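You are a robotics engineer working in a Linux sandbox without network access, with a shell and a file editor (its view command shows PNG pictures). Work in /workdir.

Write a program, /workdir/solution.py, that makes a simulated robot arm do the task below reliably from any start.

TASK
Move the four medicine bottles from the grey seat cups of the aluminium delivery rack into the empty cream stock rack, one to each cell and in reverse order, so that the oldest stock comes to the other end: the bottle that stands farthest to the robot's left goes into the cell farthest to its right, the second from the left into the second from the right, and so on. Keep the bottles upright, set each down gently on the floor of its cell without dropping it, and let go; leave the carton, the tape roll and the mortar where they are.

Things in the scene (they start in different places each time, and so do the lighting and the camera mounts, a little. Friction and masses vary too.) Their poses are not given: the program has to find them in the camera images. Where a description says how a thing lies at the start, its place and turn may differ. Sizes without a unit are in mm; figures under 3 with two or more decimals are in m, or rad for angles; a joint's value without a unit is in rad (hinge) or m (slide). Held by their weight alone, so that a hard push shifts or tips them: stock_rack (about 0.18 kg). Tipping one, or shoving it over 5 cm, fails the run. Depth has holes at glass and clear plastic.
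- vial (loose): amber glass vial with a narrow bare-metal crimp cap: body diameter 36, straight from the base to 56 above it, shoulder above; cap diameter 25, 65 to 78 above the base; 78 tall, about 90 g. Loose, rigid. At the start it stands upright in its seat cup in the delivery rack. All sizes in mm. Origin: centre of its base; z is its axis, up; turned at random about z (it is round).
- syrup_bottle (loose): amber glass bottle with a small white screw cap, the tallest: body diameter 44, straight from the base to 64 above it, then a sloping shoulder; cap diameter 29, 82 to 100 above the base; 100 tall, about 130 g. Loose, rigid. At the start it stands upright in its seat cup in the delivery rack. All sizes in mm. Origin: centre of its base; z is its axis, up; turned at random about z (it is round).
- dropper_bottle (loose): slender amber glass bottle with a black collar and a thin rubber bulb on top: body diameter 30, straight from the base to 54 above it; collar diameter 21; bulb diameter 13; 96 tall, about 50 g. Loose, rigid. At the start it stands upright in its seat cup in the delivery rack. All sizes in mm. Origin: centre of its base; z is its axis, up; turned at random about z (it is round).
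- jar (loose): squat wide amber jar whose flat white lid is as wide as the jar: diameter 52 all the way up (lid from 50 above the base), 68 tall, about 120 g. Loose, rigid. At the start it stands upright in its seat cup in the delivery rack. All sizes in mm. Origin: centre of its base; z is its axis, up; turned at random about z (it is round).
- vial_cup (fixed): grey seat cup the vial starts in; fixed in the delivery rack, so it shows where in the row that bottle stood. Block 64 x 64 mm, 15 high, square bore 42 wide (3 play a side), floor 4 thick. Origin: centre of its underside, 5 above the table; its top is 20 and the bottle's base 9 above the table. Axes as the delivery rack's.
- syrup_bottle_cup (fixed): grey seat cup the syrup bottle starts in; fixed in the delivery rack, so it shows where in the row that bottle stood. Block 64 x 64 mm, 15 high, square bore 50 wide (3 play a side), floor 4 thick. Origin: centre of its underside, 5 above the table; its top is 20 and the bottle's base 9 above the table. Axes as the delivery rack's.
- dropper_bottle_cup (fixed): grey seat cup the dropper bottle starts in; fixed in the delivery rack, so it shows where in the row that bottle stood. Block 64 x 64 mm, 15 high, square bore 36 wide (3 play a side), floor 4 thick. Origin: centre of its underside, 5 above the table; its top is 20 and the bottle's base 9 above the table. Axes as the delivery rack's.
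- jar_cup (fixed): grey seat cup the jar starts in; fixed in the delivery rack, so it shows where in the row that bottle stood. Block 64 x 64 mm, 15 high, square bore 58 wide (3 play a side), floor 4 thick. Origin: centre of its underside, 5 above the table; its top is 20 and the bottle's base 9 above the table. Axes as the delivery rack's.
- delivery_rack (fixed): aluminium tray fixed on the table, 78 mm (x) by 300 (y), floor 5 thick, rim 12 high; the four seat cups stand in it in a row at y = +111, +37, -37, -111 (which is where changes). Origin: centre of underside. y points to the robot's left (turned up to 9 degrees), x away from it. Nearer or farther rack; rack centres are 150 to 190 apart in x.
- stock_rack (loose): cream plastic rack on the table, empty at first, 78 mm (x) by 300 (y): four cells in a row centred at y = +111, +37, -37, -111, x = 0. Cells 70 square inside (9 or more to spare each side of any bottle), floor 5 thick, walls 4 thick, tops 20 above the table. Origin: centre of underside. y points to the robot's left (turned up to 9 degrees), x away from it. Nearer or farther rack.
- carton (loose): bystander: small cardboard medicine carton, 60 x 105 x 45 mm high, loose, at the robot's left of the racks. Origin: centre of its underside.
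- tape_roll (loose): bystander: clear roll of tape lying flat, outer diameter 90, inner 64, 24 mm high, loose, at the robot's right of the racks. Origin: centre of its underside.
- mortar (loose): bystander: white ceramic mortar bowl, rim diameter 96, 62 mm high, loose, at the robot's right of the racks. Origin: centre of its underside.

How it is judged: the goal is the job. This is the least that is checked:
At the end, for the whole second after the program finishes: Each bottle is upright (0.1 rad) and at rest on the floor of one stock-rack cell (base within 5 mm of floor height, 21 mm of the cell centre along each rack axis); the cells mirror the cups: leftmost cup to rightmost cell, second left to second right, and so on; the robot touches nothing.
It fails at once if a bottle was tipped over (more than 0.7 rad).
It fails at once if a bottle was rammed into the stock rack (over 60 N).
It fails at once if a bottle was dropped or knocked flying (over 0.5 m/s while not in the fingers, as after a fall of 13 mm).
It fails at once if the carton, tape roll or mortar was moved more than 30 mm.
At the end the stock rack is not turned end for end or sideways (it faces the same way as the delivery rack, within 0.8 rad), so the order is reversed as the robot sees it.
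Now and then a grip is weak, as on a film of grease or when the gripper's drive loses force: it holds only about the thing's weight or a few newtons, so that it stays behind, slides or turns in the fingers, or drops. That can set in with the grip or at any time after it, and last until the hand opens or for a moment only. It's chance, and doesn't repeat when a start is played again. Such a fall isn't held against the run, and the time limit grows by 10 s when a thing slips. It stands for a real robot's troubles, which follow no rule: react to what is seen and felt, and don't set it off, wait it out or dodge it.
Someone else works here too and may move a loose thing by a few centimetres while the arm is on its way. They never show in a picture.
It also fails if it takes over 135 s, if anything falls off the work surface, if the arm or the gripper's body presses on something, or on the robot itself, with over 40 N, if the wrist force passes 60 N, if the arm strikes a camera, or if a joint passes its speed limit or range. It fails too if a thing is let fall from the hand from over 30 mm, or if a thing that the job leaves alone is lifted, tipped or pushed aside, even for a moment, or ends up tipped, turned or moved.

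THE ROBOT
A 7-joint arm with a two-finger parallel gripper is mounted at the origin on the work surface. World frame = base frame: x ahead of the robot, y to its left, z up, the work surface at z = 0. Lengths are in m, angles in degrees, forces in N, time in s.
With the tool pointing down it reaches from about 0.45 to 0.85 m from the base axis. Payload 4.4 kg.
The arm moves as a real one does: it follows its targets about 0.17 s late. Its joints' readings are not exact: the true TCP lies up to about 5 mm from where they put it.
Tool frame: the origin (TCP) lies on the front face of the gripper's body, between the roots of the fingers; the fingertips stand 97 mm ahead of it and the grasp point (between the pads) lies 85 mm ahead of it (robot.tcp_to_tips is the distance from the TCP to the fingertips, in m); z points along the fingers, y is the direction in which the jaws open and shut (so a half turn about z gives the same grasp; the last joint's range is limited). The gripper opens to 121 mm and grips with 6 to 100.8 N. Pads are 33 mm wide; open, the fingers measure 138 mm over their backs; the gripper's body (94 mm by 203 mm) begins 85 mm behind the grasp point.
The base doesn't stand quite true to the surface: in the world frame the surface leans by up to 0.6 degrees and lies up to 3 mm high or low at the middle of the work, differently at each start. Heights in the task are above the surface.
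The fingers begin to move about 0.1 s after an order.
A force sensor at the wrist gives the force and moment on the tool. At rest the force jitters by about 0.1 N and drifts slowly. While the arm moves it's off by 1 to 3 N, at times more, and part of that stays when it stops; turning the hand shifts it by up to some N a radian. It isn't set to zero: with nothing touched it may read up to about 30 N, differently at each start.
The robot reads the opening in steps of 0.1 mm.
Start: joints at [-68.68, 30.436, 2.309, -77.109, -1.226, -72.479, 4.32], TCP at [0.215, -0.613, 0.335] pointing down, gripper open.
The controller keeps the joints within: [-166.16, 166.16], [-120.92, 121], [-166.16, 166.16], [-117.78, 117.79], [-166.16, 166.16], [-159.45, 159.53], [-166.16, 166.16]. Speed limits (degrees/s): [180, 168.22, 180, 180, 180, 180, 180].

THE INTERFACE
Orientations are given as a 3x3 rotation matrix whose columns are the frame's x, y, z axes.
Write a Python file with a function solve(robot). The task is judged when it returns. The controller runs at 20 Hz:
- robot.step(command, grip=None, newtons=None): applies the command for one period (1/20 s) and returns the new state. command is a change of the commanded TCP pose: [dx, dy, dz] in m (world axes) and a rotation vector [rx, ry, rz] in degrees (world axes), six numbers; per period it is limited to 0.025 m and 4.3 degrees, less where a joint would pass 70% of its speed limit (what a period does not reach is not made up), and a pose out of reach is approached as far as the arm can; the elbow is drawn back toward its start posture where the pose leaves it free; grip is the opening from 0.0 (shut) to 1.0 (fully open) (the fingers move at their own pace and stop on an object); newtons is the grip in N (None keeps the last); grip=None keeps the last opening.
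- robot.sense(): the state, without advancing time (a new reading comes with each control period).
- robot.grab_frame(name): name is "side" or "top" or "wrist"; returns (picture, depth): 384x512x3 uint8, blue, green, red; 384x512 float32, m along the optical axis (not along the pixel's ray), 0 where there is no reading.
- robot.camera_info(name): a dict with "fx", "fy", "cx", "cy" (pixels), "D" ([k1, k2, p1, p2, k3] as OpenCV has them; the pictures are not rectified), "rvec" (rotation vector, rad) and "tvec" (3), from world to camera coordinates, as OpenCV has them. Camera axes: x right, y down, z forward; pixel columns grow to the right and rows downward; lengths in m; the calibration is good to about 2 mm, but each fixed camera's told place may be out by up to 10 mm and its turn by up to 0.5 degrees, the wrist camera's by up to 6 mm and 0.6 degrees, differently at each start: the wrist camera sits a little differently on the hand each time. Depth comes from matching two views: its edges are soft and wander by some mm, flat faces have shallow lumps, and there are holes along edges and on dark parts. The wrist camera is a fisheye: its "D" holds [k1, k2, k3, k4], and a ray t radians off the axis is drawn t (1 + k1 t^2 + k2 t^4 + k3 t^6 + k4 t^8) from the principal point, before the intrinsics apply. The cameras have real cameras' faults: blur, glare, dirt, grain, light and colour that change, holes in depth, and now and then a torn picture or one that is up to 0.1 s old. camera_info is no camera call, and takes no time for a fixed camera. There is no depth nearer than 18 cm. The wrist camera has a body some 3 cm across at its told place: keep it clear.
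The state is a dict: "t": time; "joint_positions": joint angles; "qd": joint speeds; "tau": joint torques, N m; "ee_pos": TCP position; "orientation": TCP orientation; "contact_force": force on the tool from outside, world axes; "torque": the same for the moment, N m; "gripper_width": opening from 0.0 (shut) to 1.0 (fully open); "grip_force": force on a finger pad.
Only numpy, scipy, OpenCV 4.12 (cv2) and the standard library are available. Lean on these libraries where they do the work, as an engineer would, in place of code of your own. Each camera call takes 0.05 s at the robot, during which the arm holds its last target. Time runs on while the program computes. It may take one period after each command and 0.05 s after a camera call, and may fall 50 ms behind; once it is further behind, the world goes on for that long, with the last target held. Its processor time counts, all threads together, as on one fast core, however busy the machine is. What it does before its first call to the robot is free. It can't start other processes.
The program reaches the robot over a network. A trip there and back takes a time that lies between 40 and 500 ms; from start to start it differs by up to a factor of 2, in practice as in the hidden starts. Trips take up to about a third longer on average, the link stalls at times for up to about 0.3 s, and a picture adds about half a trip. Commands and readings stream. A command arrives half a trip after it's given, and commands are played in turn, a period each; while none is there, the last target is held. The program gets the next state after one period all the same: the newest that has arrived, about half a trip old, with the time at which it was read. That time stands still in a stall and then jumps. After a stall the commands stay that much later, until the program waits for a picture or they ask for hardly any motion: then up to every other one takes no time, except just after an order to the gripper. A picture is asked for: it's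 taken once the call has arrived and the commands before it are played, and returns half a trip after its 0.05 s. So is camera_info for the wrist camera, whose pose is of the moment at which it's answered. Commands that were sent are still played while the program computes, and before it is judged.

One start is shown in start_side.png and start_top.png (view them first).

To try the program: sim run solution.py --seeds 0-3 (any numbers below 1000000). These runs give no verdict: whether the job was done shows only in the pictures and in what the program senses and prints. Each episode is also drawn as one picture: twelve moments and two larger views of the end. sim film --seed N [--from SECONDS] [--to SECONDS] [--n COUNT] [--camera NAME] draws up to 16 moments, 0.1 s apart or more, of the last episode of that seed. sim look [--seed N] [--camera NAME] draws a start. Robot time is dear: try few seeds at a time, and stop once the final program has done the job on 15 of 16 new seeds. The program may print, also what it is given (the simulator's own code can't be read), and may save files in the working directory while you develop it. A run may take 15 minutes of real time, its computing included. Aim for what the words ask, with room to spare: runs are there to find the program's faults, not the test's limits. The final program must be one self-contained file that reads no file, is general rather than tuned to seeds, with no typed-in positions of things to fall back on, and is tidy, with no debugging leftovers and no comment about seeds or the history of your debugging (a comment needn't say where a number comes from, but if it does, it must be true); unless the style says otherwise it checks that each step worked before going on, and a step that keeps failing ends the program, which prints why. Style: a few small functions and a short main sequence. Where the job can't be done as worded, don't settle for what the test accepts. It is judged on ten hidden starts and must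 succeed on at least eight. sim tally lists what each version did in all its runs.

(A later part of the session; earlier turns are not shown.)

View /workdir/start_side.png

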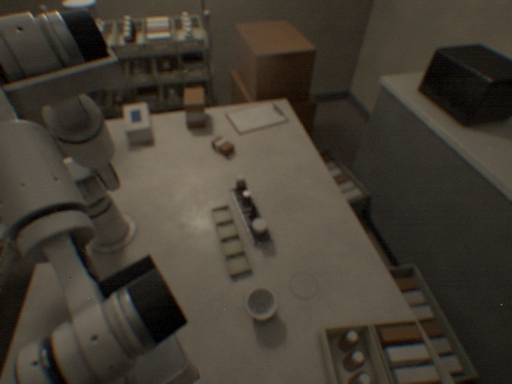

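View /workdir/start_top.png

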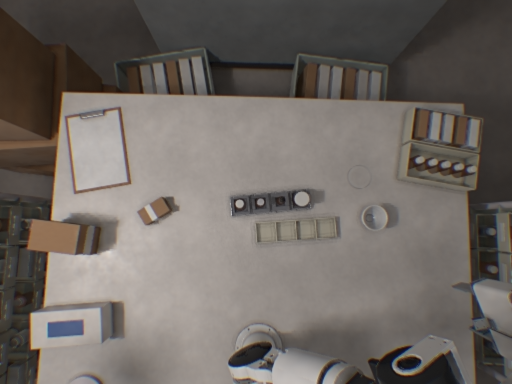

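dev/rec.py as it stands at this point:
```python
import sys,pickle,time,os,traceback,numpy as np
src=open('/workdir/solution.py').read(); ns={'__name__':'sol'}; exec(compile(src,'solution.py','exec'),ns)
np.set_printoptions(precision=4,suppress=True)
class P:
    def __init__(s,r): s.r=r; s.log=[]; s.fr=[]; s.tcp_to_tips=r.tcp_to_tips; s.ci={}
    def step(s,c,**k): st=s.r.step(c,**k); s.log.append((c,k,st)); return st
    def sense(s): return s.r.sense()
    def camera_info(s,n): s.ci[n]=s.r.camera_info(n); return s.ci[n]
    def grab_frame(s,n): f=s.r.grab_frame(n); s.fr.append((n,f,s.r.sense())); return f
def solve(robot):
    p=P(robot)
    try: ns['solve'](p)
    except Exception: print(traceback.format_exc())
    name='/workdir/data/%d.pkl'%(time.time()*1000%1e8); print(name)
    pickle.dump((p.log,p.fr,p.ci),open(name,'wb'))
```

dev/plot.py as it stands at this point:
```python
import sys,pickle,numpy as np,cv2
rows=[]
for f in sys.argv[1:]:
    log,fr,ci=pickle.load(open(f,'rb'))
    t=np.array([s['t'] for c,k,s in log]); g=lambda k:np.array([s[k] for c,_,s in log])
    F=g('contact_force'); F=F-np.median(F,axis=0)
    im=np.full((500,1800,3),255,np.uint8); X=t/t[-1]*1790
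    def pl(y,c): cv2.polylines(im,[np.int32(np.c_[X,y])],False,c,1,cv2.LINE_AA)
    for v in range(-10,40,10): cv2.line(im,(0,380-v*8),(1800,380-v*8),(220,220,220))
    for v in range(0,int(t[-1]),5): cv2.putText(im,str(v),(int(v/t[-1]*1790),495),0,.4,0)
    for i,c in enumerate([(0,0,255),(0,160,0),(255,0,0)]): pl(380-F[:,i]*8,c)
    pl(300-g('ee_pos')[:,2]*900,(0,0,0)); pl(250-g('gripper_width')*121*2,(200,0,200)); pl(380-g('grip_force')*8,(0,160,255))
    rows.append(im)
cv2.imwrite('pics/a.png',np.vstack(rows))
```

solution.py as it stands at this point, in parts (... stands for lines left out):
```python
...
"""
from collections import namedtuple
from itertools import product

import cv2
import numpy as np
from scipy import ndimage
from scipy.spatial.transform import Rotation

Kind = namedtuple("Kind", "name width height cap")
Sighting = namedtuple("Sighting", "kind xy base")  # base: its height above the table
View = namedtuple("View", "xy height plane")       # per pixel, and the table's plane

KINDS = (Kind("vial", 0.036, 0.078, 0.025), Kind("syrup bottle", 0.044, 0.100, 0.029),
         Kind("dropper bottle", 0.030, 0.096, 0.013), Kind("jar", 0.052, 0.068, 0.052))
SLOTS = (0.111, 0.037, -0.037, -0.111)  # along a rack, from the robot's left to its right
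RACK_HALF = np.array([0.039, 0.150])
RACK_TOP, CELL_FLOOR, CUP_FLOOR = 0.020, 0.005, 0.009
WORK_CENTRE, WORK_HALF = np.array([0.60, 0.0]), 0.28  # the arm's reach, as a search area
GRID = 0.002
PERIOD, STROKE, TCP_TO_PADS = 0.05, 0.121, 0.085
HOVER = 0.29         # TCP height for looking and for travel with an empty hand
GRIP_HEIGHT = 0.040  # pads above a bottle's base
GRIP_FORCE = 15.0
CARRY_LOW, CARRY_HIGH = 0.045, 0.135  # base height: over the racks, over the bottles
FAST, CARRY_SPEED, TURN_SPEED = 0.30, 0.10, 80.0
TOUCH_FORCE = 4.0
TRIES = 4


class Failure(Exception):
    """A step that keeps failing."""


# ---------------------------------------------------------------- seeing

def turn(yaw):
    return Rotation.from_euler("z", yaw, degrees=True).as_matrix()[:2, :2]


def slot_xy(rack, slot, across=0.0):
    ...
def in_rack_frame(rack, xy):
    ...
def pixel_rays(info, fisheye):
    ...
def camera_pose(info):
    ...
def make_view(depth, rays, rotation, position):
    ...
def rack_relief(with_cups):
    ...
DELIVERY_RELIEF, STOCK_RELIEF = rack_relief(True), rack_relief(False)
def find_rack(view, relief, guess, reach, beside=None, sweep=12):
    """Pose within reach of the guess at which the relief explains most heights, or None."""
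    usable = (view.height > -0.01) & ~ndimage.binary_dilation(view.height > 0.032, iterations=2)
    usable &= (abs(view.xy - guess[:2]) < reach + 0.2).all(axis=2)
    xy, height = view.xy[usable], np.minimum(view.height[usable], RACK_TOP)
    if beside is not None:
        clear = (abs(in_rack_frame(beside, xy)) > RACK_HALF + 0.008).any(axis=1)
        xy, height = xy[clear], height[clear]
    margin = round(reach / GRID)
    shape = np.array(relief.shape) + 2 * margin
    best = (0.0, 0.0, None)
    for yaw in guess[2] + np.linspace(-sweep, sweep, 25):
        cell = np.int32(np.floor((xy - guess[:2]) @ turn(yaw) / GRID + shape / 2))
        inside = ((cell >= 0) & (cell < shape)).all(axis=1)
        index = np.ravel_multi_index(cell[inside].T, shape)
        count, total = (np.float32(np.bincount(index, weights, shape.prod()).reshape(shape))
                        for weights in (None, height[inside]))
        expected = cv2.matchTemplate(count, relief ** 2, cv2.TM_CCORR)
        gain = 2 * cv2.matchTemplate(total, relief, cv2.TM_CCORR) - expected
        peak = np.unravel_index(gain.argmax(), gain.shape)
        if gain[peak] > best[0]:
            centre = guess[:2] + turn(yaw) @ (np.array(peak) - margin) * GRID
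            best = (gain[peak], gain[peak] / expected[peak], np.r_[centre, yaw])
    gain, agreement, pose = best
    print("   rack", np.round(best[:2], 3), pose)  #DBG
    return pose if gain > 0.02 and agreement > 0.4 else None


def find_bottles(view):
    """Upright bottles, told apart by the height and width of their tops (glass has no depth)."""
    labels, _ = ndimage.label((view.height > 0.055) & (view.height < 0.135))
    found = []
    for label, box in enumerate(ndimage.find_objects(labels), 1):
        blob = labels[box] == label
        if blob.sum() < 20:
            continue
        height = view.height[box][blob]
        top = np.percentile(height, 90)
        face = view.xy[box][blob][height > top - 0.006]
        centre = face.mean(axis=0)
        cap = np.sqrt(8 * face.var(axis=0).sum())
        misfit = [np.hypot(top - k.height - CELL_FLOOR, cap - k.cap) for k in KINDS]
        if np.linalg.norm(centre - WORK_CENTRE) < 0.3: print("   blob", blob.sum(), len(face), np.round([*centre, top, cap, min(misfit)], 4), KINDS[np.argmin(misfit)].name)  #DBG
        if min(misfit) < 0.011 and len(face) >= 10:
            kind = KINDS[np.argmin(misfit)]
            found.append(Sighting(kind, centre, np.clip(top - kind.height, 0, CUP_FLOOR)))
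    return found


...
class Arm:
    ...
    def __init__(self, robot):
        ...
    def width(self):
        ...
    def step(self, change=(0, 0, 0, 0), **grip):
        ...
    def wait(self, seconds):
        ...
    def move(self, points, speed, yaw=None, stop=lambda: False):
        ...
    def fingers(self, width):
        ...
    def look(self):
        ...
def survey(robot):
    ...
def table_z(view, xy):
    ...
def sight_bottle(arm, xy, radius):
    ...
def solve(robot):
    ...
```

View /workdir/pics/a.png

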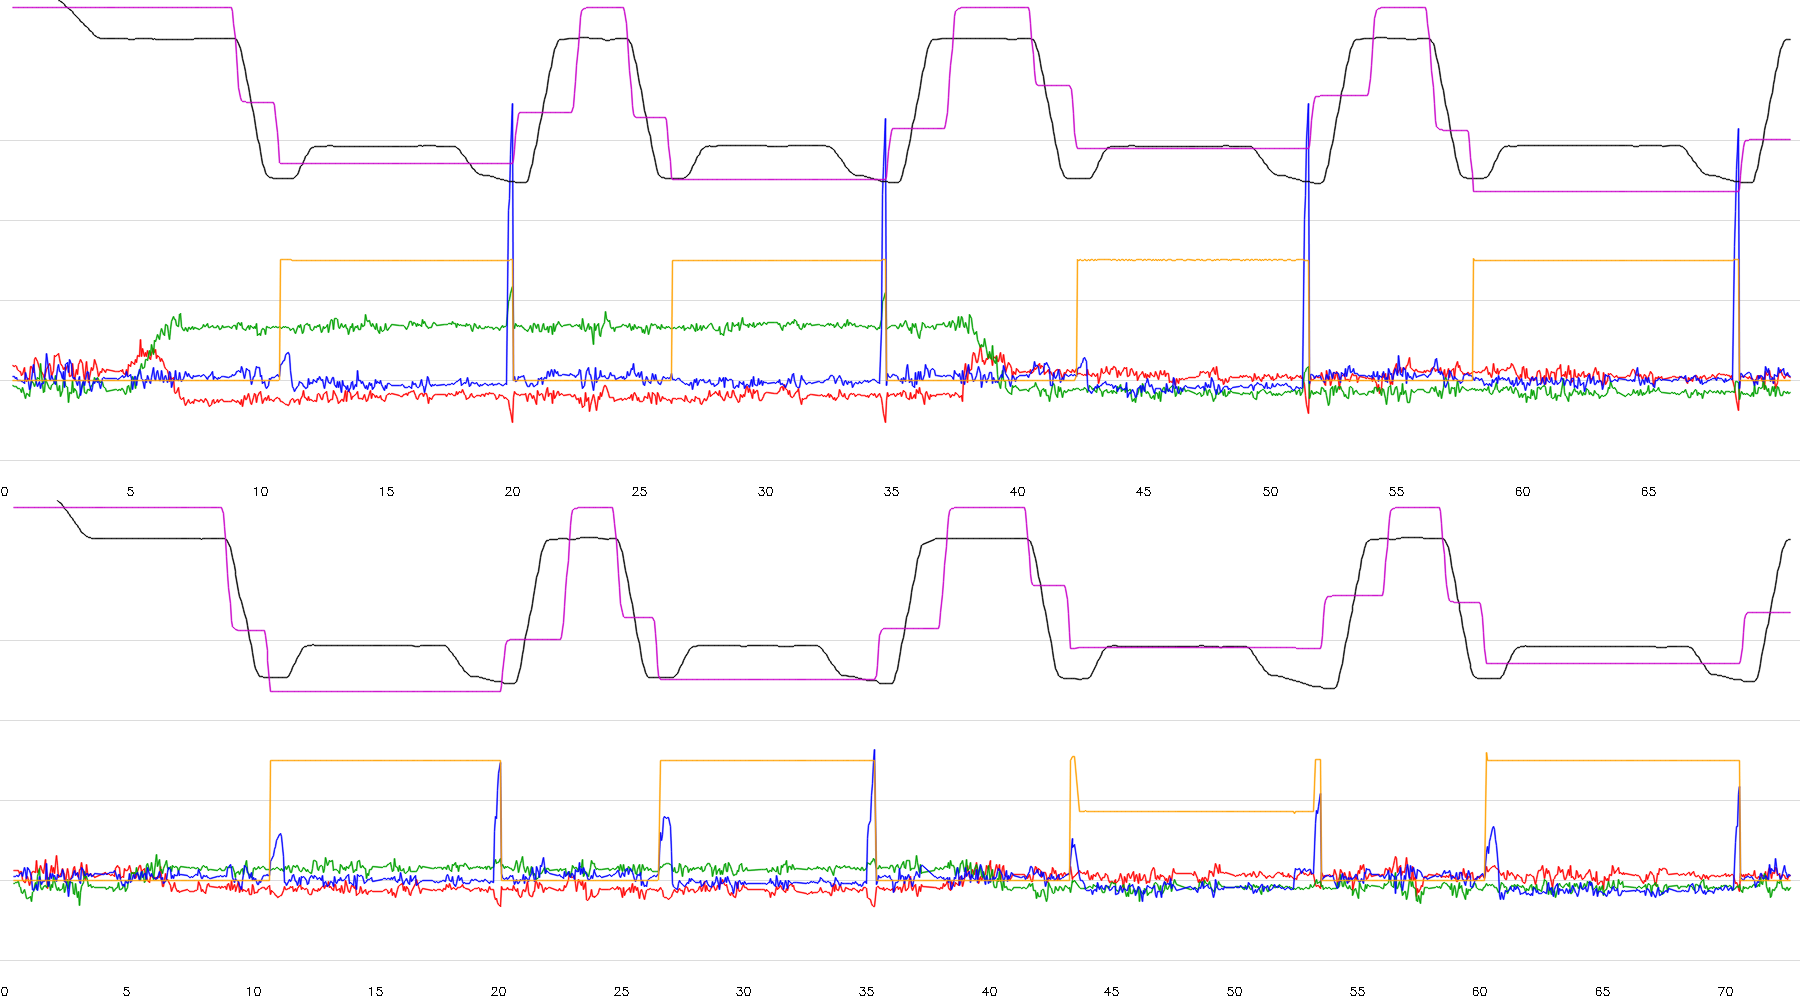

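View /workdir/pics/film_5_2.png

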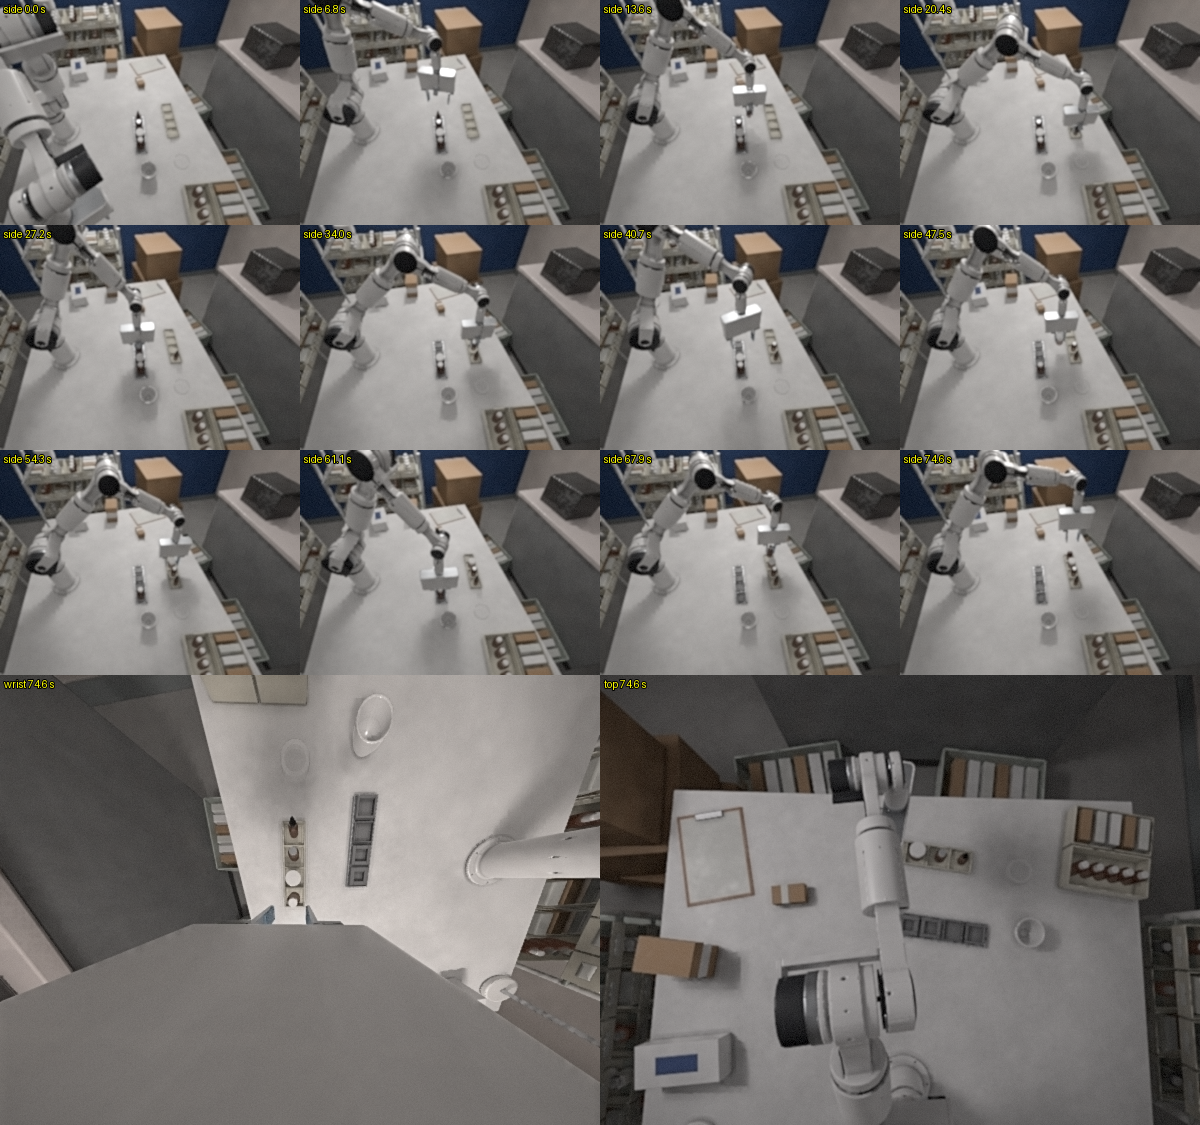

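```bash
cd /workdir; python3 - <<'E'
s=open('solution.py').read()
head=s[:s.index('Kind = namedtuple')]
see=s[s.index('# ---------------------------------------------------------------- seeing'):s.index('def find_bottles')]
see=see.replace('''    print("   rack", np.round(best[:2], 3), pose)  #DBG\n''','')
consts='''Kind = namedtuple("Kind", "name width straight height cap")  # straight: height of the plain body
Top = namedtuple("Top", "xy height width")   # the top of a bottle, as seen
View = namedtuple("View", "xy height plane")  # position and height per pixel; the table's plane

KINDS = (Kind("vial", 0.036, 0.056, 0.078, 0.025),
         Kind("syrup bottle", 0.044, 0.064, 0.100, 0.029),
         Kind("dropper bottle", 0.030, 0.054, 0.096, 0.013),
         Kind("jar", 0.052, 0.068, 0.068, 0.052))
SLOTS = (0.111, 0.037, -0.037, -0.111)  # along a rack, from the robot's left to its right
RACK_HALF = np.array([0.039, 0.150])
RACK_TOP, CELL_FLOOR, CUP_FLOOR = 0.020, 0.005, 0.009
WORK_CENTRE, WORK_HALF = np.array([0.60, 0.0]), 0.28  # the area searched for the racks
GRID = 0.002

PERIOD, STROKE, TCP_TO_PADS, PADS_TO_TIPS = 0.05, 0.121, 0.085, 0.012
HOVER = 0.29         # TCP height for looking and for travel with an empty hand
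GRIP_HEIGHT = 0.045  # pads above a bottle's base
OVER_BOTTLES = 0.125  # base height at which a carried bottle clears the others
SPACING = 0.068      # least distance from a carried bottle's axis to another's
GRIP_FORCE, LIGHT_GRIP = 15.0, 6.0
TRAVEL, APPROACH, CARRY, LOWER, CREEP = 0.30, 0.12, 0.09, 0.03, 0.0035  # m/s
TURN_SPEED = 80.0
TRIES = 4


class Failure(Exception):
    """A step that keeps failing."""


'''
rest='''def find_tops(view):
    """Tops of upright bottles; the glass below them has no depth."""
    labels, _ = ndimage.label((view.height > 0.055) & (view.height < 0.135))
    tops = []
    for label, box in enumerate(ndimage.find_objects(labels), 1):
        blob = labels[box] == label
        heights = view.height[box][blob]
        height = np.percentile(heights, 90)
        face = view.xy[box][blob][heights > height - 0.006]
        width = np.sqrt(8 * face.var(axis=0).sum())  # of a disc with this spread
        misfit = min(np.hypot(height - CELL_FLOOR - k.height, width - k.cap) for k in KINDS)
        if len(heights) >= 25 and misfit < 0.014:
            tops.append(Top(face.mean(axis=0), height, width))
    return tops


def table_z(view, xy):
    return view.plane @ np.r_[xy, 1]


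# ---------------------------------------------------------------- the arm

class Arm:
    """The robot with its hand pointing down. pose is the commanded (x, y, z, yaw)."""

    def __init__(self, robot):
        self.robot = robot
        info = robot.camera_info("wrist")
        self.state = robot.sense()
        hand, (rotation, position) = self.state["orientation"], camera_pose(info)
        self.rays = pixel_rays(info, fisheye=True)
        self.mount_rotation = hand.T @ rotation
        self.mount_position = hand.T @ (position - self.state["ee_pos"])
        self.pose = self.measured_pose()
        self.held_width, self.weakened = 0.0, False

    def measured_pose(self):
        hand = self.state["orientation"]
        return np.r_[self.state["ee_pos"], np.degrees(np.arctan2(hand[1, 0], hand[0, 0]))]

    def width(self):
        return self.state["gripper_width"] * STROKE

    def slipped(self):
        """Whether the body of the gripped bottle has left the pads."""
        return abs(self.width() - self.held_width) > 0.002

    def step(self, change=(0, 0, 0, 0), **grip):
        self.state = self.robot.step([*change[:3], 0, 0, change[3]], **grip)
        self.pose = self.pose + change
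        self.weakened |= self.state["grip_force"] < 0.8 * GRIP_FORCE

    def wait(self, seconds):
        for _ in range(round(seconds / PERIOD)):
            self.step()

    def move(self, points, speed, yaw=None, stop=lambda: False):
        """Go smoothly through the points. Returns False if stop() cut the move short."""
        yaw = self.pose[3] if yaw is None else yaw
        points = np.vstack([self.pose[:3], points])
        along = np.r_[0, np.linalg.norm(np.diff(points, axis=0), axis=1).cumsum()]
        steps = int(max(along[-1] / speed, abs(yaw - self.pose[3]) / TURN_SPEED) / PERIOD) + 1
        samples = np.linspace(0, along[-1], steps + 1)
        path = [np.interp(samples, along, axis) for axis in points.T]
        path.append(np.linspace(self.pose[3], yaw, steps + 1))
        window = np.hanning(4 + round(min(10, 80 * speed)))[1:-1]
        for change in np.transpose([np.convolve(np.diff(p), window / window.sum()) for p in path]):
            if stop():
                return False
            self.step(change)
        return True

    def move_z(self, z, speed, stop=lambda: False):
        return self.move([[*self.pose[:2], z]], speed, stop=stop)

    def pressed(self, newtons):
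        """A test for an upward force that much above the present one."""
        resting = self.state["contact_force"][2]
        return lambda: self.state["contact_force"][2] - resting > newtons

    def open(self, width):
        self.step(grip=width / STROKE, newtons=GRIP_FORCE)
        for _ in range(60):
            if self.width() > width - 0.003:
                return
            self.step()
        raise Failure("the gripper does not open")

    def close(self):
        """Shut the fingers until they have come to rest on something, or on each other."""
        self.step(grip=0.0, newtons=GRIP_FORCE)
        start, widths = self.width(), []
        for _ in range(60):
            self.step()
            widths.append(self.width())
            if len(widths) > 5 and np.ptp(widths[-6:]) < 0.0003 and widths[-1] < start - 0.005:
                break
        self.held_width, self.weakened = self.width(), False
        self.step()

    def look(self):
        """A view from the wrist camera, taken at rest."""
        for attempt in range(TRIES):
            self.wait(0.4)
            depth = self.robot.grab_frame("wrist")[1]
            self.state = self.robot.sense()
            lag = self.measured_pose() - self.pose
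            if np.linalg.norm(lag[:3]) > 0.003 or abs(lag[3]) > 1.0:
                if attempt < 2:
                    continue
                self.pose = self.measured_pose()  # the controller cut a move short
            hand = self.state["orientation"]
            view = make_view(depth, self.rays, hand @ self.mount_rotation,
                             self.state["ee_pos"] + hand @ self.mount_position)
            if view:
                return view
        raise Failure("the wrist camera gives no usable picture")


# ---------------------------------------------------------------- the racks

class Racks:
    """Where the racks are, and which bottles are done. A bottle is named by its cup's slot."""

    def __init__(self, robot):
        self.done = {}
        info = robot.camera_info("top")
        rays, middle = pixel_rays(info, fisheye=False), np.r_[WORK_CENTRE, 0]
        for _ in range(TRIES):
            view = make_view(robot.grab_frame("top")[1], rays, *camera_pose(info))
            self.delivery = view and find_rack(view, DELIVERY_RELIEF, middle, WORK_HALF, sweep=24)
            if self.delivery is not None:
                self.stock = find_rack(view, STOCK_RELIEF, middle, WORK_HALF, self.delivery, 24)
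                if self.stock is not None:
                    return
        raise Failure("the top camera does not show both racks")

    def update(self, arm, delivery_too=False):
        """Find the stock rack again, as it may have been moved. Returns the view."""
        for _ in range(TRIES):
            view, delivery = arm.look(), self.delivery
            if delivery_too:
                delivery = find_rack(view, DELIVERY_RELIEF, delivery, 0.035)
            stock = find_rack(view, STOCK_RELIEF, self.stock, 0.07, delivery)
            if delivery is not None and stock is not None:
                self.delivery, self.stock = delivery, stock
                return view
        raise Failure("the wrist camera does not show the racks")

    def cup(self, slot):
        return slot_xy(self.delivery, slot)

    def cell(self, slot):
        return slot_xy(self.stock, 3 - slot)

    def others(self, slot):
        return np.array([self.cell(s) if s in self.done else self.cup(s)
                         for s in range(4) if s != slot])

    def floor(self, xy, margin=0.0):
        """Height of the floor of the rack at xy; 0 on the open table."""
        for rack, height in ((self.delivery, CUP_FLOOR), (self.stock, CELL_FLOOR)):
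            if (abs(in_rack_frame(rack, xy)) < RACK_HALF + margin).all():
                return height
        return 0.0

    def seated(self, slot, top, kind):
        """Whether this top is that of a bottle standing well inside its cell, on the floor."""
        offset = (top.xy - self.cell(slot)) @ turn(self.stock[2])
        return abs(offset).max() < 0.012 and top.height < CELL_FLOOR + kind.height + 0.005

    def route(self, slot, start):
        """Two waypoints in the aisle, abreast of start and of the cell, and whether the way
        through them passes the other bottles with room to spare."""
        def abreast(xy, rack, other, share):
            return xy - turn(rack[2])[:, 0] * share * in_rack_frame(other, xy)[0]

        cell, routes = self.cell(slot), []
        for leave, enter in product((0.5, 0.65, 0.35), repeat=2):
            out = start
            if self.floor(start) == CUP_FLOOR:
                out = abreast(start, self.delivery, self.stock, leave)
            elif self.floor(start) == CELL_FLOOR:
                out = abreast(start, self.stock, self.delivery, leave)
            points = [start, out, abreast(cell, self.stock, self.delivery, enter), cell]
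            track = np.linspace(points[:-1], points[1:], 40).reshape(-1, 2)
            routes.append((points[1:3], cdist(track, self.others(slot)).min() > SPACING))
        return max(routes, key=lambda route: route[1])


# ---------------------------------------------------------------- the job

def facing(slot):
    """Hand yaw from the rack's: jaws across the row, camera toward the stock rack's middle."""
    return 90 if slot < 2 else -90


def hover(arm, xy, yaw=None):
    arm.step(grip=1.0)  # open fingers hide the least
    arm.move([[*xy, HOVER]], TRAVEL, yaw)


def top_near(view, xy, radius, others=()):
    tops = [top for top in find_tops(view) if np.linalg.norm(top.xy - xy) < radius
            and all(np.linalg.norm(top.xy - other) > 0.03 for other in others)]
    return min(tops, key=lambda top: np.linalg.norm(top.xy - xy), default=None)


def calibrate(arm, racks):
    """Correct the wrist camera's mount: its error changes sign when the hand makes a half turn."""
    goal = racks.cup(0)
    swing = (arm.pose[:2] + goal) / np.linalg.norm(arm.pose[:2] + goal) * WORK_CENTRE[0]
    arm.move([[*swing, arm.pose[2]], [*goal, HOVER]], TRAVEL, racks.delivery[2] - 90)
    for _ in range(TRIES):
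        tops = find_tops(racks.update(arm, delivery_too=True))
        tops = [top for top in tops if racks.floor(top.xy) == CUP_FLOOR]
        if not tops:
            continue
        mark = max(tops, key=lambda top: top.width).xy
        hover(arm, mark)
        first = top_near(arm.look(), mark, 0.025)
        hover(arm, mark, arm.pose[3] + 180)
        second = top_near(arm.look(), mark, 0.025)
        if first and second:
            error = (second.xy - first.xy) / 2
            arm.mount_position -= arm.state["orientation"].T @ np.r_[error, 0]
            print("calib", error)  #DBG
            return
        hover(arm, goal, racks.delivery[2] - 90)
    raise Failure("no bottle to calibrate the wrist camera on")


def locate(arm, racks, slot, xy):
    """Bring the open hand over the bottle, last known at xy. Returns its top and the view."""
    yaw = racks.delivery[2] + facing(slot)
    viewpoint = xy
    for attempt in range(TRIES + 1):
        hover(arm, viewpoint, yaw)
        view = racks.update(arm) if racks.floor(xy, 0.03) == CELL_FLOOR else arm.look()
        top = top_near(view, xy, 0.15, racks.others(slot))
        if top and np.linalg.norm(top.xy - viewpoint) < 0.02:
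            return top, view
        # The hand hides what lies behind it, so back away from a bottle that is not seen.
        viewpoint = top.xy if top else xy - turn(yaw) @ (0.04 * (attempt + 1), 0)
    raise Failure(f"bottle {slot + 1} is not to be seen standing upright; it may have fallen over")


def grasp(arm, xy, base_z):
    """Grip the body of the bottle that stands at xy. Returns its kind, or None if that failed."""
    blocked = arm.pressed(10.0)
    arm.step(grip=0.078 / STROKE)
    z = base_z + GRIP_HEIGHT + TCP_TO_PADS
    if arm.move([[*xy, HOVER - 0.03], [*xy, z]], APPROACH, stop=blocked):
        arm.wait(0.3)
        arm.close()
        for kind in KINDS:
            if abs(arm.held_width - kind.width) < 0.003 and not arm.weakened:
                return kind
        arm.open(0.078)
    return None


def carry(arm, racks, slot, kind, view):
    """Lift the gripped bottle and take it over its cell. If the grip weakens, stop at the first
    place where it can stand; if it slips out, stop at once. Returns the latest view."""
    def must_stop():
        return arm.slipped() or arm.weakened and not racks.floor(arm.pose[:2], kind.width / 2 + 0.01)

    def go(points):
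        return arm.move([[*xy, z] for xy in points], CARRY, racks.stock[2] + facing(slot), must_stop)

    aisle, clear = racks.route(slot, arm.pose[:2])
    # A bottle can slide this far unnoticed, and must still pass over the racks' walls.
    slide = kind.straight - GRIP_HEIGHT + PADS_TO_TIPS
    base = RACK_TOP + slide + 0.004 if clear else OVER_BOTTLES
    z = table_z(view, arm.pose[:2]) + base + GRIP_HEIGHT + TCP_TO_PADS
    arm.move_z(z, 0.06, lambda: arm.slipped() or arm.weakened)
    if arm.slipped() or arm.weakened or not go(aisle):
        return view
    view = racks.update(arm)
    way = [racks.route(slot, arm.pose[:2])[0][1], racks.cell(slot)]
    for _ in range(TRIES):
        if not go(way):
            return view
        view = racks.update(arm)
        way = [racks.cell(slot)]
        if np.linalg.norm(arm.pose[:2] - way[0]) < 0.004:
            return view
    print("the hand does not come to the middle of the cell")
    return view


def set_down(arm, floor_z):
    """Lower what is in the fingers until it is felt to stand, then let go."""
    z = floor_z + GRIP_HEIGHT + TCP_TO_PADS
    arm.wait(0.4 if arm.slipped() or arm.weakened else 0)
    if arm.width() > 0.005:
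        knocked, standing = arm.pressed(5.0), arm.pressed(3.0)
        if arm.slipped():  # caught by the neck, so its base is close to the ground
            z = max(z, arm.pose[2] - RACK_TOP)
        else:
            speed = LOWER / 2 if arm.weakened else LOWER
            arm.move_z(z + 0.005, speed, lambda: knocked() or arm.slipped())
        arm.step(newtons=LIGHT_GRIP)  # the pads then slide rather than press hard
        arm.wait(0.2)
        felt = not arm.move_z(z - 0.005, CREEP, lambda: standing() or arm.width() < 0.005)
        print("touch", felt, arm.state["ee_pos"][2] - z, arm.width())  #DBG
    arm.open(max(arm.held_width, arm.width()) + 0.02)


def deliver(arm, racks, slot, xy):
    """Bring the bottle last known at xy to its cell, picking it up again after a slip."""
    kind = racks.done.pop(slot, None)
    for attempt in range(TRIES + 1):
        top, view = locate(arm, racks, slot, xy)
        print(arm.state["t"], top, top.xy - racks.cell(slot), racks.stock)  #DBG
        if kind and racks.seated(slot, top, kind):
            racks.done[slot] = kind
            print(f"{arm.state['t']:.0f} s: the {kind.name} stands in cell {4 - slot} from the left")
            return
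        if attempt == TRIES:
            break
        gripped = grasp(arm, top.xy, table_z(view, top.xy) + racks.floor(top.xy))
        if gripped:
            kind = gripped
            view = carry(arm, racks, slot, kind, view)
            if arm.slipped() or arm.weakened:
                print(f"{arm.state['t']:.0f} s: the {kind.name}",
                      "slipped" if arm.slipped() else "is weakly held")
            set_down(arm, table_z(view, arm.pose[:2]) + racks.floor(arm.pose[:2]))
        else:
            print(f"{arm.state['t']:.0f} s: no firm grip on bottle {slot + 1}")
        xy = arm.pose[:2]
        arm.move_z(HOVER, APPROACH)
    raise Failure(f"bottle {slot + 1} is not in its cell after {TRIES} tries")


def solve(robot):
    try:
        racks, arm = Racks(robot), Arm(robot)
        calibrate(arm, racks)
        for slot in range(4):
            deliver(arm, racks, slot, racks.cup(slot))
        view = racks.update(arm)
        for slot in range(4):
            if not top_near(view, racks.cell(slot), 0.018):
                deliver(arm, racks, slot, racks.cell(slot))
        print("all four bottles stand in their cells")
    except Failure as failure:
        print("stopped:", failure)
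'''
head=head.replace("from scipy.spatial.transform","from scipy.spatial.distance import cdist\nfrom scipy.spatial.transform")
open('solution.py','w').write(head+consts+see+rest)
import pickle,numpy as np
for f in ['data/17661035.pkl','data/17671128.pkl']:
    log,fr,ci=pickle.load(open(f,'rb')); q=np.array([s['joint_positions'] for c,k,s in log]); print(q.min(0).round(),q.max(0).round())
E
sim run dev/rec.py --seeds 3-6
```

```text
[ -69.   17.  -41. -118.  -17.  -76. -118.] [ 38.  50.  31. -63.  29. -33. 109.]
[ -69.   16.  -32. -114.   -6.  -76.  -92.] [  9.  50.  19. -61.  16. -36. 107.]
seed 3: ran (94.27 s, 1.86 s of it while the program computed)
  peaks (forces smoothed over 0.04 s; joint_speed as a share of its limit): {'wrist_N': 17.45, 'joint_speed': 0.42}; upsets: ['stock_rack was moved 25 mm at 3.1 s']
  printed:
    calib [0.002  0.0013]
    11.4917 Top(xy=array([0.6848, 0.1156]), height=np.float64(0.08795961681723062), width=np.float64(0.024869450914819208)) [0.2358 0.199 ] [ 0.4625  0.0269 -7.    ]
    touch True 4.466760479732157e-05 0.03580049537648613
    30.0917 Top(xy=array([ 0.452 , -0.0873]), height=np.float64(0.08399268181205861), width=np.float64(0.02396076073497969)) [-0.0025  0.0007] [ 0.468   0.0222 -7.    ]
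    30 s: the vial stands in cell 4 from the left
    32.3083 Top(xy=array([0.6879, 0.0394]), height=np.float64(0.07831251572765524), width=np.float64(0.04923302550887468)) [0.2244 0.0539] [ 0.468   0.0222 -7.    ]
    touch True 0.00015580687226968148 0.051656770145310435
    49.6583 Top(xy=array([ 0.4616, -0.0121]), height=np.float64(0.0739961660760608), width=np.float64(0.04892142106218993)) [0.     0.0023] [ 0.466   0.0224 -7.    ]
    50 s: the jar stands in cell 3 from the left
    53.275 Top(xy=array([ 0.6887, -0.0355]), height=np.float64(0.11008223559846277), width=np.float64(0.02807136712266133)) [ 0.2181 -0.0947] [ 0.466   0.0224 -7.    ]
    touch True 0.0001655286577582349 0.04385250990752972
    70.7417 Top(xy=array([0.4709, 0.0627]), height=np.float64(0.1058988794615528), width=np.float64(0.02771018267915192)) [-0.0018  0.0018] [ 0.4683  0.0241 -7.    ]
    71 s: the syrup bottle stands in cell 2 from the left
    73.0333 Top(xy=array([ 0.6896, -0.108 ]), height=np.float64(0.10420813916639297), width=np.float64(0.00967706787946058)) [ 0.2078 -0.2424] [ 0.4683  0.0241 -7.    ]
    touch True 0.0002436479683588788 0.029730515191545577
    91.9083 Top(xy=array([0.482, 0.138]), height=np.float64(0.0984162863451365), width=np.float64(0.010330314969683823)) [0.002  0.0015] [ 0.4665  0.0264 -7.    ]
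    92 s: the dropper bottle stands in cell 1 from the left
    all four bottles stand in their cells
    /workdir/data/18010620.pkl
seed 4: ran (89.31 s, 1.76 s of it while the program computed)
  peaks (forces smoothed over 0.04 s; joint_speed as a share of its limit): {'wrist_N': 8.53, 'joint_speed': 0.42}
  printed:
    calib [0.0021 0.0022]
    10.925 Top(xy=array([0.5624, 0.0583]), height=np.float64(0.07780121480757711), width=np.float64(0.04923881658408744)) [-0.133   0.2222] [ 0.707  -0.0535 -6.    ]
    touch True 0.00021348345803001711 0.05103738441215323
    28.6917 Top(xy=array([ 0.6974, -0.166 ]), height=np.float64(0.07392485582235153), width=np.float64(0.04923184175207457)) [ 0.0019 -0.0021] [ 0.709  -0.0537 -7.    ]
    29 s: the jar stands in cell 4 from the left
    30.775 Top(xy=array([ 0.5518, -0.0098]), height=np.float64(0.10188909161752592), width=np.float64(0.009403389375135946)) [-0.1526  0.0806] [ 0.709  -0.0537 -7.    ]
    touch True 1.5453044704516472e-05 0.029730515191545577
    46.9833 Top(xy=array([ 0.7042, -0.0928]), height=np.float64(0.09838397371166667), width=np.float64(0.011030358097842566)) [-0.0009 -0.0023] [ 0.709  -0.0537 -6.    ]
    47 s: the dropper bottle stands in cell 3 from the left
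    50.6083 Top(xy=array([ 0.5441, -0.0872]), height=np.float64(0.10962750682091624), width=np.float64(0.02726163410285499)) [-0.1688 -0.0703] [ 0.709  -0.0537 -6.    ]
    touch True -1.0518875494858193e-05 0.04372863276089828
    67.1333 Top(xy=array([ 0.7134, -0.0148]), height=np.float64(0.10529639541659681), width=np.float64(0.027418223105168407)) [ 0.0001 -0.0019] [ 0.7094 -0.0497 -6.    ]
    67 s: the syrup bottle stands in cell 2 from the left
    69.2333 Top(xy=array([ 0.5341, -0.1592]), height=np.float64(0.08738013299000985), width=np.float64(0.024318085189053516)) [-0.1869 -0.2198] [ 0.7094 -0.0497 -6.    ]
    touch True 0.00031174698752700625 0.03555274108322325
    87.05 Top(xy=array([0.7211, 0.059 ]), height=np.float64(0.08357514043207746), width=np.float64(0.024096143902039232)) [-0.0019 -0.0015] [ 0.7094 -0.0497 -7.    ]
    87 s: the vial stands in cell 1 from the left
    all four bottles stand in their cells
    /workdir/data/18005360.pkl
seed 5: ran (88.97 s, 1.97 s of it while the program computed)
  peaks (forces smoothed over 0.04 s; joint_speed as a share of its limit): {'wrist_N': 13.5, 'joint_speed': 0.42}
  printed:
    calib [0.0045 0.006 ]
    11.0667 Top(xy=array([0.593 , 0.1218]), height=np.float64(0.09920039156211256), width=np.float64(0.008178409520546744)) [0.1453 0.1559] [ 0.4651  0.0756 -9.    ]
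    touch True 0.0008412927512585766 0.029854392338177015
    30.4083 Top(xy=array([ 0.4518, -0.0336]), height=np.float64(0.09889404980898411), width=np.float64(0.01027169914431879)) [-0.0021 -0.0005] [ 0.4713  0.0765 -9.    ]
    30 s: the dropper bottle stands in cell 4 from the left
    32.225 Top(xy=array([0.5864, 0.0488]), height=np.float64(0.07764117420447947), width=np.float64(0.047947731647112864)) [0.1209 0.0088] [ 0.4713  0.0765 -9.    ]
    touch True 0.0010701725209050772 0.051532892998679
    47.5333 Top(xy=array([0.4635, 0.0408]), height=np.float64(0.07357232793108824), width=np.float64(0.04806426080196962)) [-0.0001  0.0005] [ 0.4693  0.0768 -9.    ]
    48 s: the jar stands in cell 3 from the left
    51.0917 Top(xy=array([ 0.5831, -0.0291]), height=np.float64(0.10922915505544532), width=np.float64(0.02750120459752239)) [ 0.108  -0.1425] [ 0.4693  0.0768 -9.    ]
    touch True 0.0009192676677521328 0.04397638705416116
    67.2833 Top(xy=array([0.476 , 0.1175]), height=np.float64(0.10506281176539396), width=np.float64(0.02735396504806161)) [0.0005 0.0022] [ 0.4697  0.0788 -9.    ]
    67 s: the syrup bottle stands in cell 2 from the left
    69.3667 Top(xy=array([ 0.5766, -0.0998]), height=np.float64(0.08723803568375321), width=np.float64(0.024226180617853456)) [ 0.0895 -0.2882] [ 0.4697  0.0788 -9.    ]
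    touch True 0.0010218191428869594 0.03555274108322325
    86.7333 Top(xy=array([0.4859, 0.1911]), height=np.float64(0.0836150611146696), width=np.float64(0.023802720270666634)) [0.0005 0.0004] [ 0.468   0.0811 -9.    ]
    87 s: the vial stands in cell 1 from the left
    all four bottles stand in their cells
    /workdir/data/18005442.pkl
seed 6: ran (90.23 s, 1.92 s of it while the program computed)
  peaks (forces smoothed over 0.04 s; joint_speed as a share of its limit): {'wrist_N': 9.6, 'joint_speed': 0.42}
  printed:
    calib [0.0035 0.0013]
    11.8583 Top(xy=array([0.5591, 0.119 ]), height=np.float64(0.08773910734066696), width=np.float64(0.02394292636812168)) [-0.1214  0.2248] [ 0.6882  0.0049 -4.    ]
    touch False -0.003455343257061816 0.03542886393659181
    30.55 Top(xy=array([ 0.6864, -0.1083]), height=np.float64(0.08380846762239424), width=np.float64(0.023849474112152044)) [ 0.002  -0.0002] [ 0.6921  0.0026 -4.    ]
    31 s: the vial stands in cell 4 from the left
    32.6 Top(xy=array([0.5576, 0.0432]), height=np.float64(0.10973350976844537), width=np.float64(0.026794692235053676)) [-0.1319  0.0774] [ 0.6921  0.0026 -4.    ]
    41 s: the syrup bottle is weakly held
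    touch True 0.002553472811897939 0.04360475561426684
    49.9167 Top(xy=array([ 0.6903, -0.0345]), height=np.float64(0.10568203296956782), width=np.float64(0.0260807746836335)) [ 0.0007 -0.0022] [ 0.6922  0.0046 -4.    ]
    50 s: the syrup bottle stands in cell 3 from the left
    53.475 Top(xy=array([ 0.5566, -0.0305]), height=np.float64(0.07766531155768253), width=np.float64(0.04839799921610747)) [-0.1382 -0.0721] [ 0.6922  0.0046 -4.    ]
    touch True 0.0007418416192870037 0.051656770145310435
    69.2667 Top(xy=array([0.6953, 0.0433]), height=np.float64(0.07364553296797453), width=np.float64(0.04803992299768669)) [ 0.0002 -0.0022] [ 0.6925  0.0086 -4.    ]
    69 s: the jar stands in cell 2 from the left
    71.2417 Top(xy=array([ 0.551 , -0.1051]), height=np.float64(0.10269381878979768), width=np.float64(0.0085116039961636)) [-0.1492 -0.2245] [ 0.6925  0.0086 -4.    ]
    touch True 0.0008843990515448041 0.02948276089828269
    88.0083 Top(xy=array([0.6988, 0.1184]), height=np.float64(0.09938533634812759), width=np.float64(0.008245958108549336)) [-0.0015 -0.001 ] [ 0.6925  0.0086 -4.    ]
    88 s: the dropper bottle stands in cell 1 from the left
    all four bottles stand in their cells
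    /workdir/data/18016258.pkl
seed 3 drawn, picture: /workdir/pics/film_9_3.png
seed 4 drawn, picture: /workdir/pics/film_9_4.png
seed 5 drawn, picture: /workdir/pics/film_9_5.png
seed 6 drawn, picture: /workdir/pics/film_9_6.png
4 run
```

```bash
cd /workdir; python3 dev/plot.py data/18016258.pkl data/18005442.pkl; python3 - <<'E'
import pickle,numpy as np
np.set_printoptions(precision=4,suppress=True)
log,fr,ci=pickle.load(open('data/17661035.pkl','rb'))
for c,k,s in log[::4]:
    if 30<s['t']<37: print(s['t'],s['ee_pos'],s['joint_positions'][3].round(2),s['orientation'][:,2])
E
```

View /workdir/pics/a.png

View /workdir/pics/film_9_5.png

```text
30.15 [ 0.5052 -0.0207  0.1714] -109.44 [ 0.0001 -0.     -1.    ]
30.35 [ 0.502  -0.0208  0.1711] -109.9 [ 0.0002  0.     -1.    ]
30.7833 [ 0.5014 -0.0209  0.1711] -109.99 [-0.  0. -1.]
30.9917 [ 0.4989 -0.0207  0.171 ] -110.35 [ 0.0001 -0.     -1.    ]
31.1833 [ 0.4869 -0.0198  0.171 ] -112.02 [-0.0002  0.     -1.    ]
31.3917 [ 0.4679 -0.0182  0.1714] -114.52 [ 0.0003  0.0003 -1.    ]
31.5833 [ 0.4497 -0.0166  0.1714] -116.39 [ 0.0003  0.001  -1.    ]
31.7833 [ 0.4324 -0.0157  0.1718] -117.27 [ 0.0004  0.0008 -1.    ]
31.9833 [ 0.4256 -0.0148  0.1716] -117.45 [ 0.0012 -0.0006 -1.    ]
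32.4167 [ 0.4246 -0.0151  0.1712] -117.45 [ 0.0005  0.0002 -1.    ]
32.6167 [ 0.4245 -0.015   0.1711] -117.45 [ 0.0001  0.0001 -1.    ]
32.8083 [ 0.4244 -0.0148  0.1708] -117.45 [-0.0004  0.0003 -1.    ]
33.0167 [ 0.4245 -0.0148  0.1669] -117.45 [-0.0001  0.0006 -1.    ]
33.2167 [ 0.4244 -0.0148  0.1596] -117.48 [-0.0007  0.0001 -1.    ]
33.4083 [ 0.4245 -0.0148  0.1523] -117.5 [-0.0005  0.0001 -1.    ]
33.6083 [ 0.4245 -0.0148  0.1448] -117.52 [-0.0003  0.0001 -1.    ]
33.8083 [ 0.4244 -0.0149  0.1396] -117.54 [-0.0007 -0.0002 -1.    ]
34.0167 [ 0.4246 -0.0148  0.1387] -117.54 [ 0.0002  0.0002 -1.    ]
34.2083 [ 0.4246 -0.0148  0.1378] -117.54 [ 0.0005  0.0003 -1.    ]
34.4083 [ 0.4246 -0.0149  0.1362] -117.54 [ 0.0002  0.0001 -1.    ]
34.6083 [ 0.4245 -0.0149  0.1346] -117.55 [-0.0001  0.     -1.    ]
34.8167 [ 0.4245 -0.0149  0.1329] -117.55 [-0.  0. -1.]
35.0083 [ 0.4245 -0.015   0.1321] -117.54 [ 0.0004  0.0004 -1.    ]
35.2083 [ 0.4246 -0.0152  0.1308] -117.55 [ 0.0008 -0.0004 -1.    ]
35.4083 [ 0.4244 -0.0151  0.1303] -117.55 [-0.0001 -0.0005 -1.    ]
35.6083 [ 0.4242 -0.0147  0.1308] -117.55 [-0.0008 -0.0001 -1.    ]
35.8083 [ 0.4239 -0.0148  0.145 ] -116.89 [-0.0023 -0.     -1.    ]
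36.0167 [ 0.4248 -0.0147  0.1738] -115.45 [ 0.0012  0.0005 -1.    ]
36.2083 [ 0.4248 -0.0146  0.2015] -113.88 [ 0.0016  0.0008 -1.    ]
36.4167 [ 0.4248 -0.0146  0.2318] -111.94 [ 0.0016  0.0009 -1.    ]
36.6083 [ 0.4247 -0.0146  0.2596] -109.96 [ 0.0016  0.001  -1.    ]
36.8167 [ 0.4248 -0.0147  0.2836] -108.15 [ 0.0027  0.0011 -1.    ]
```

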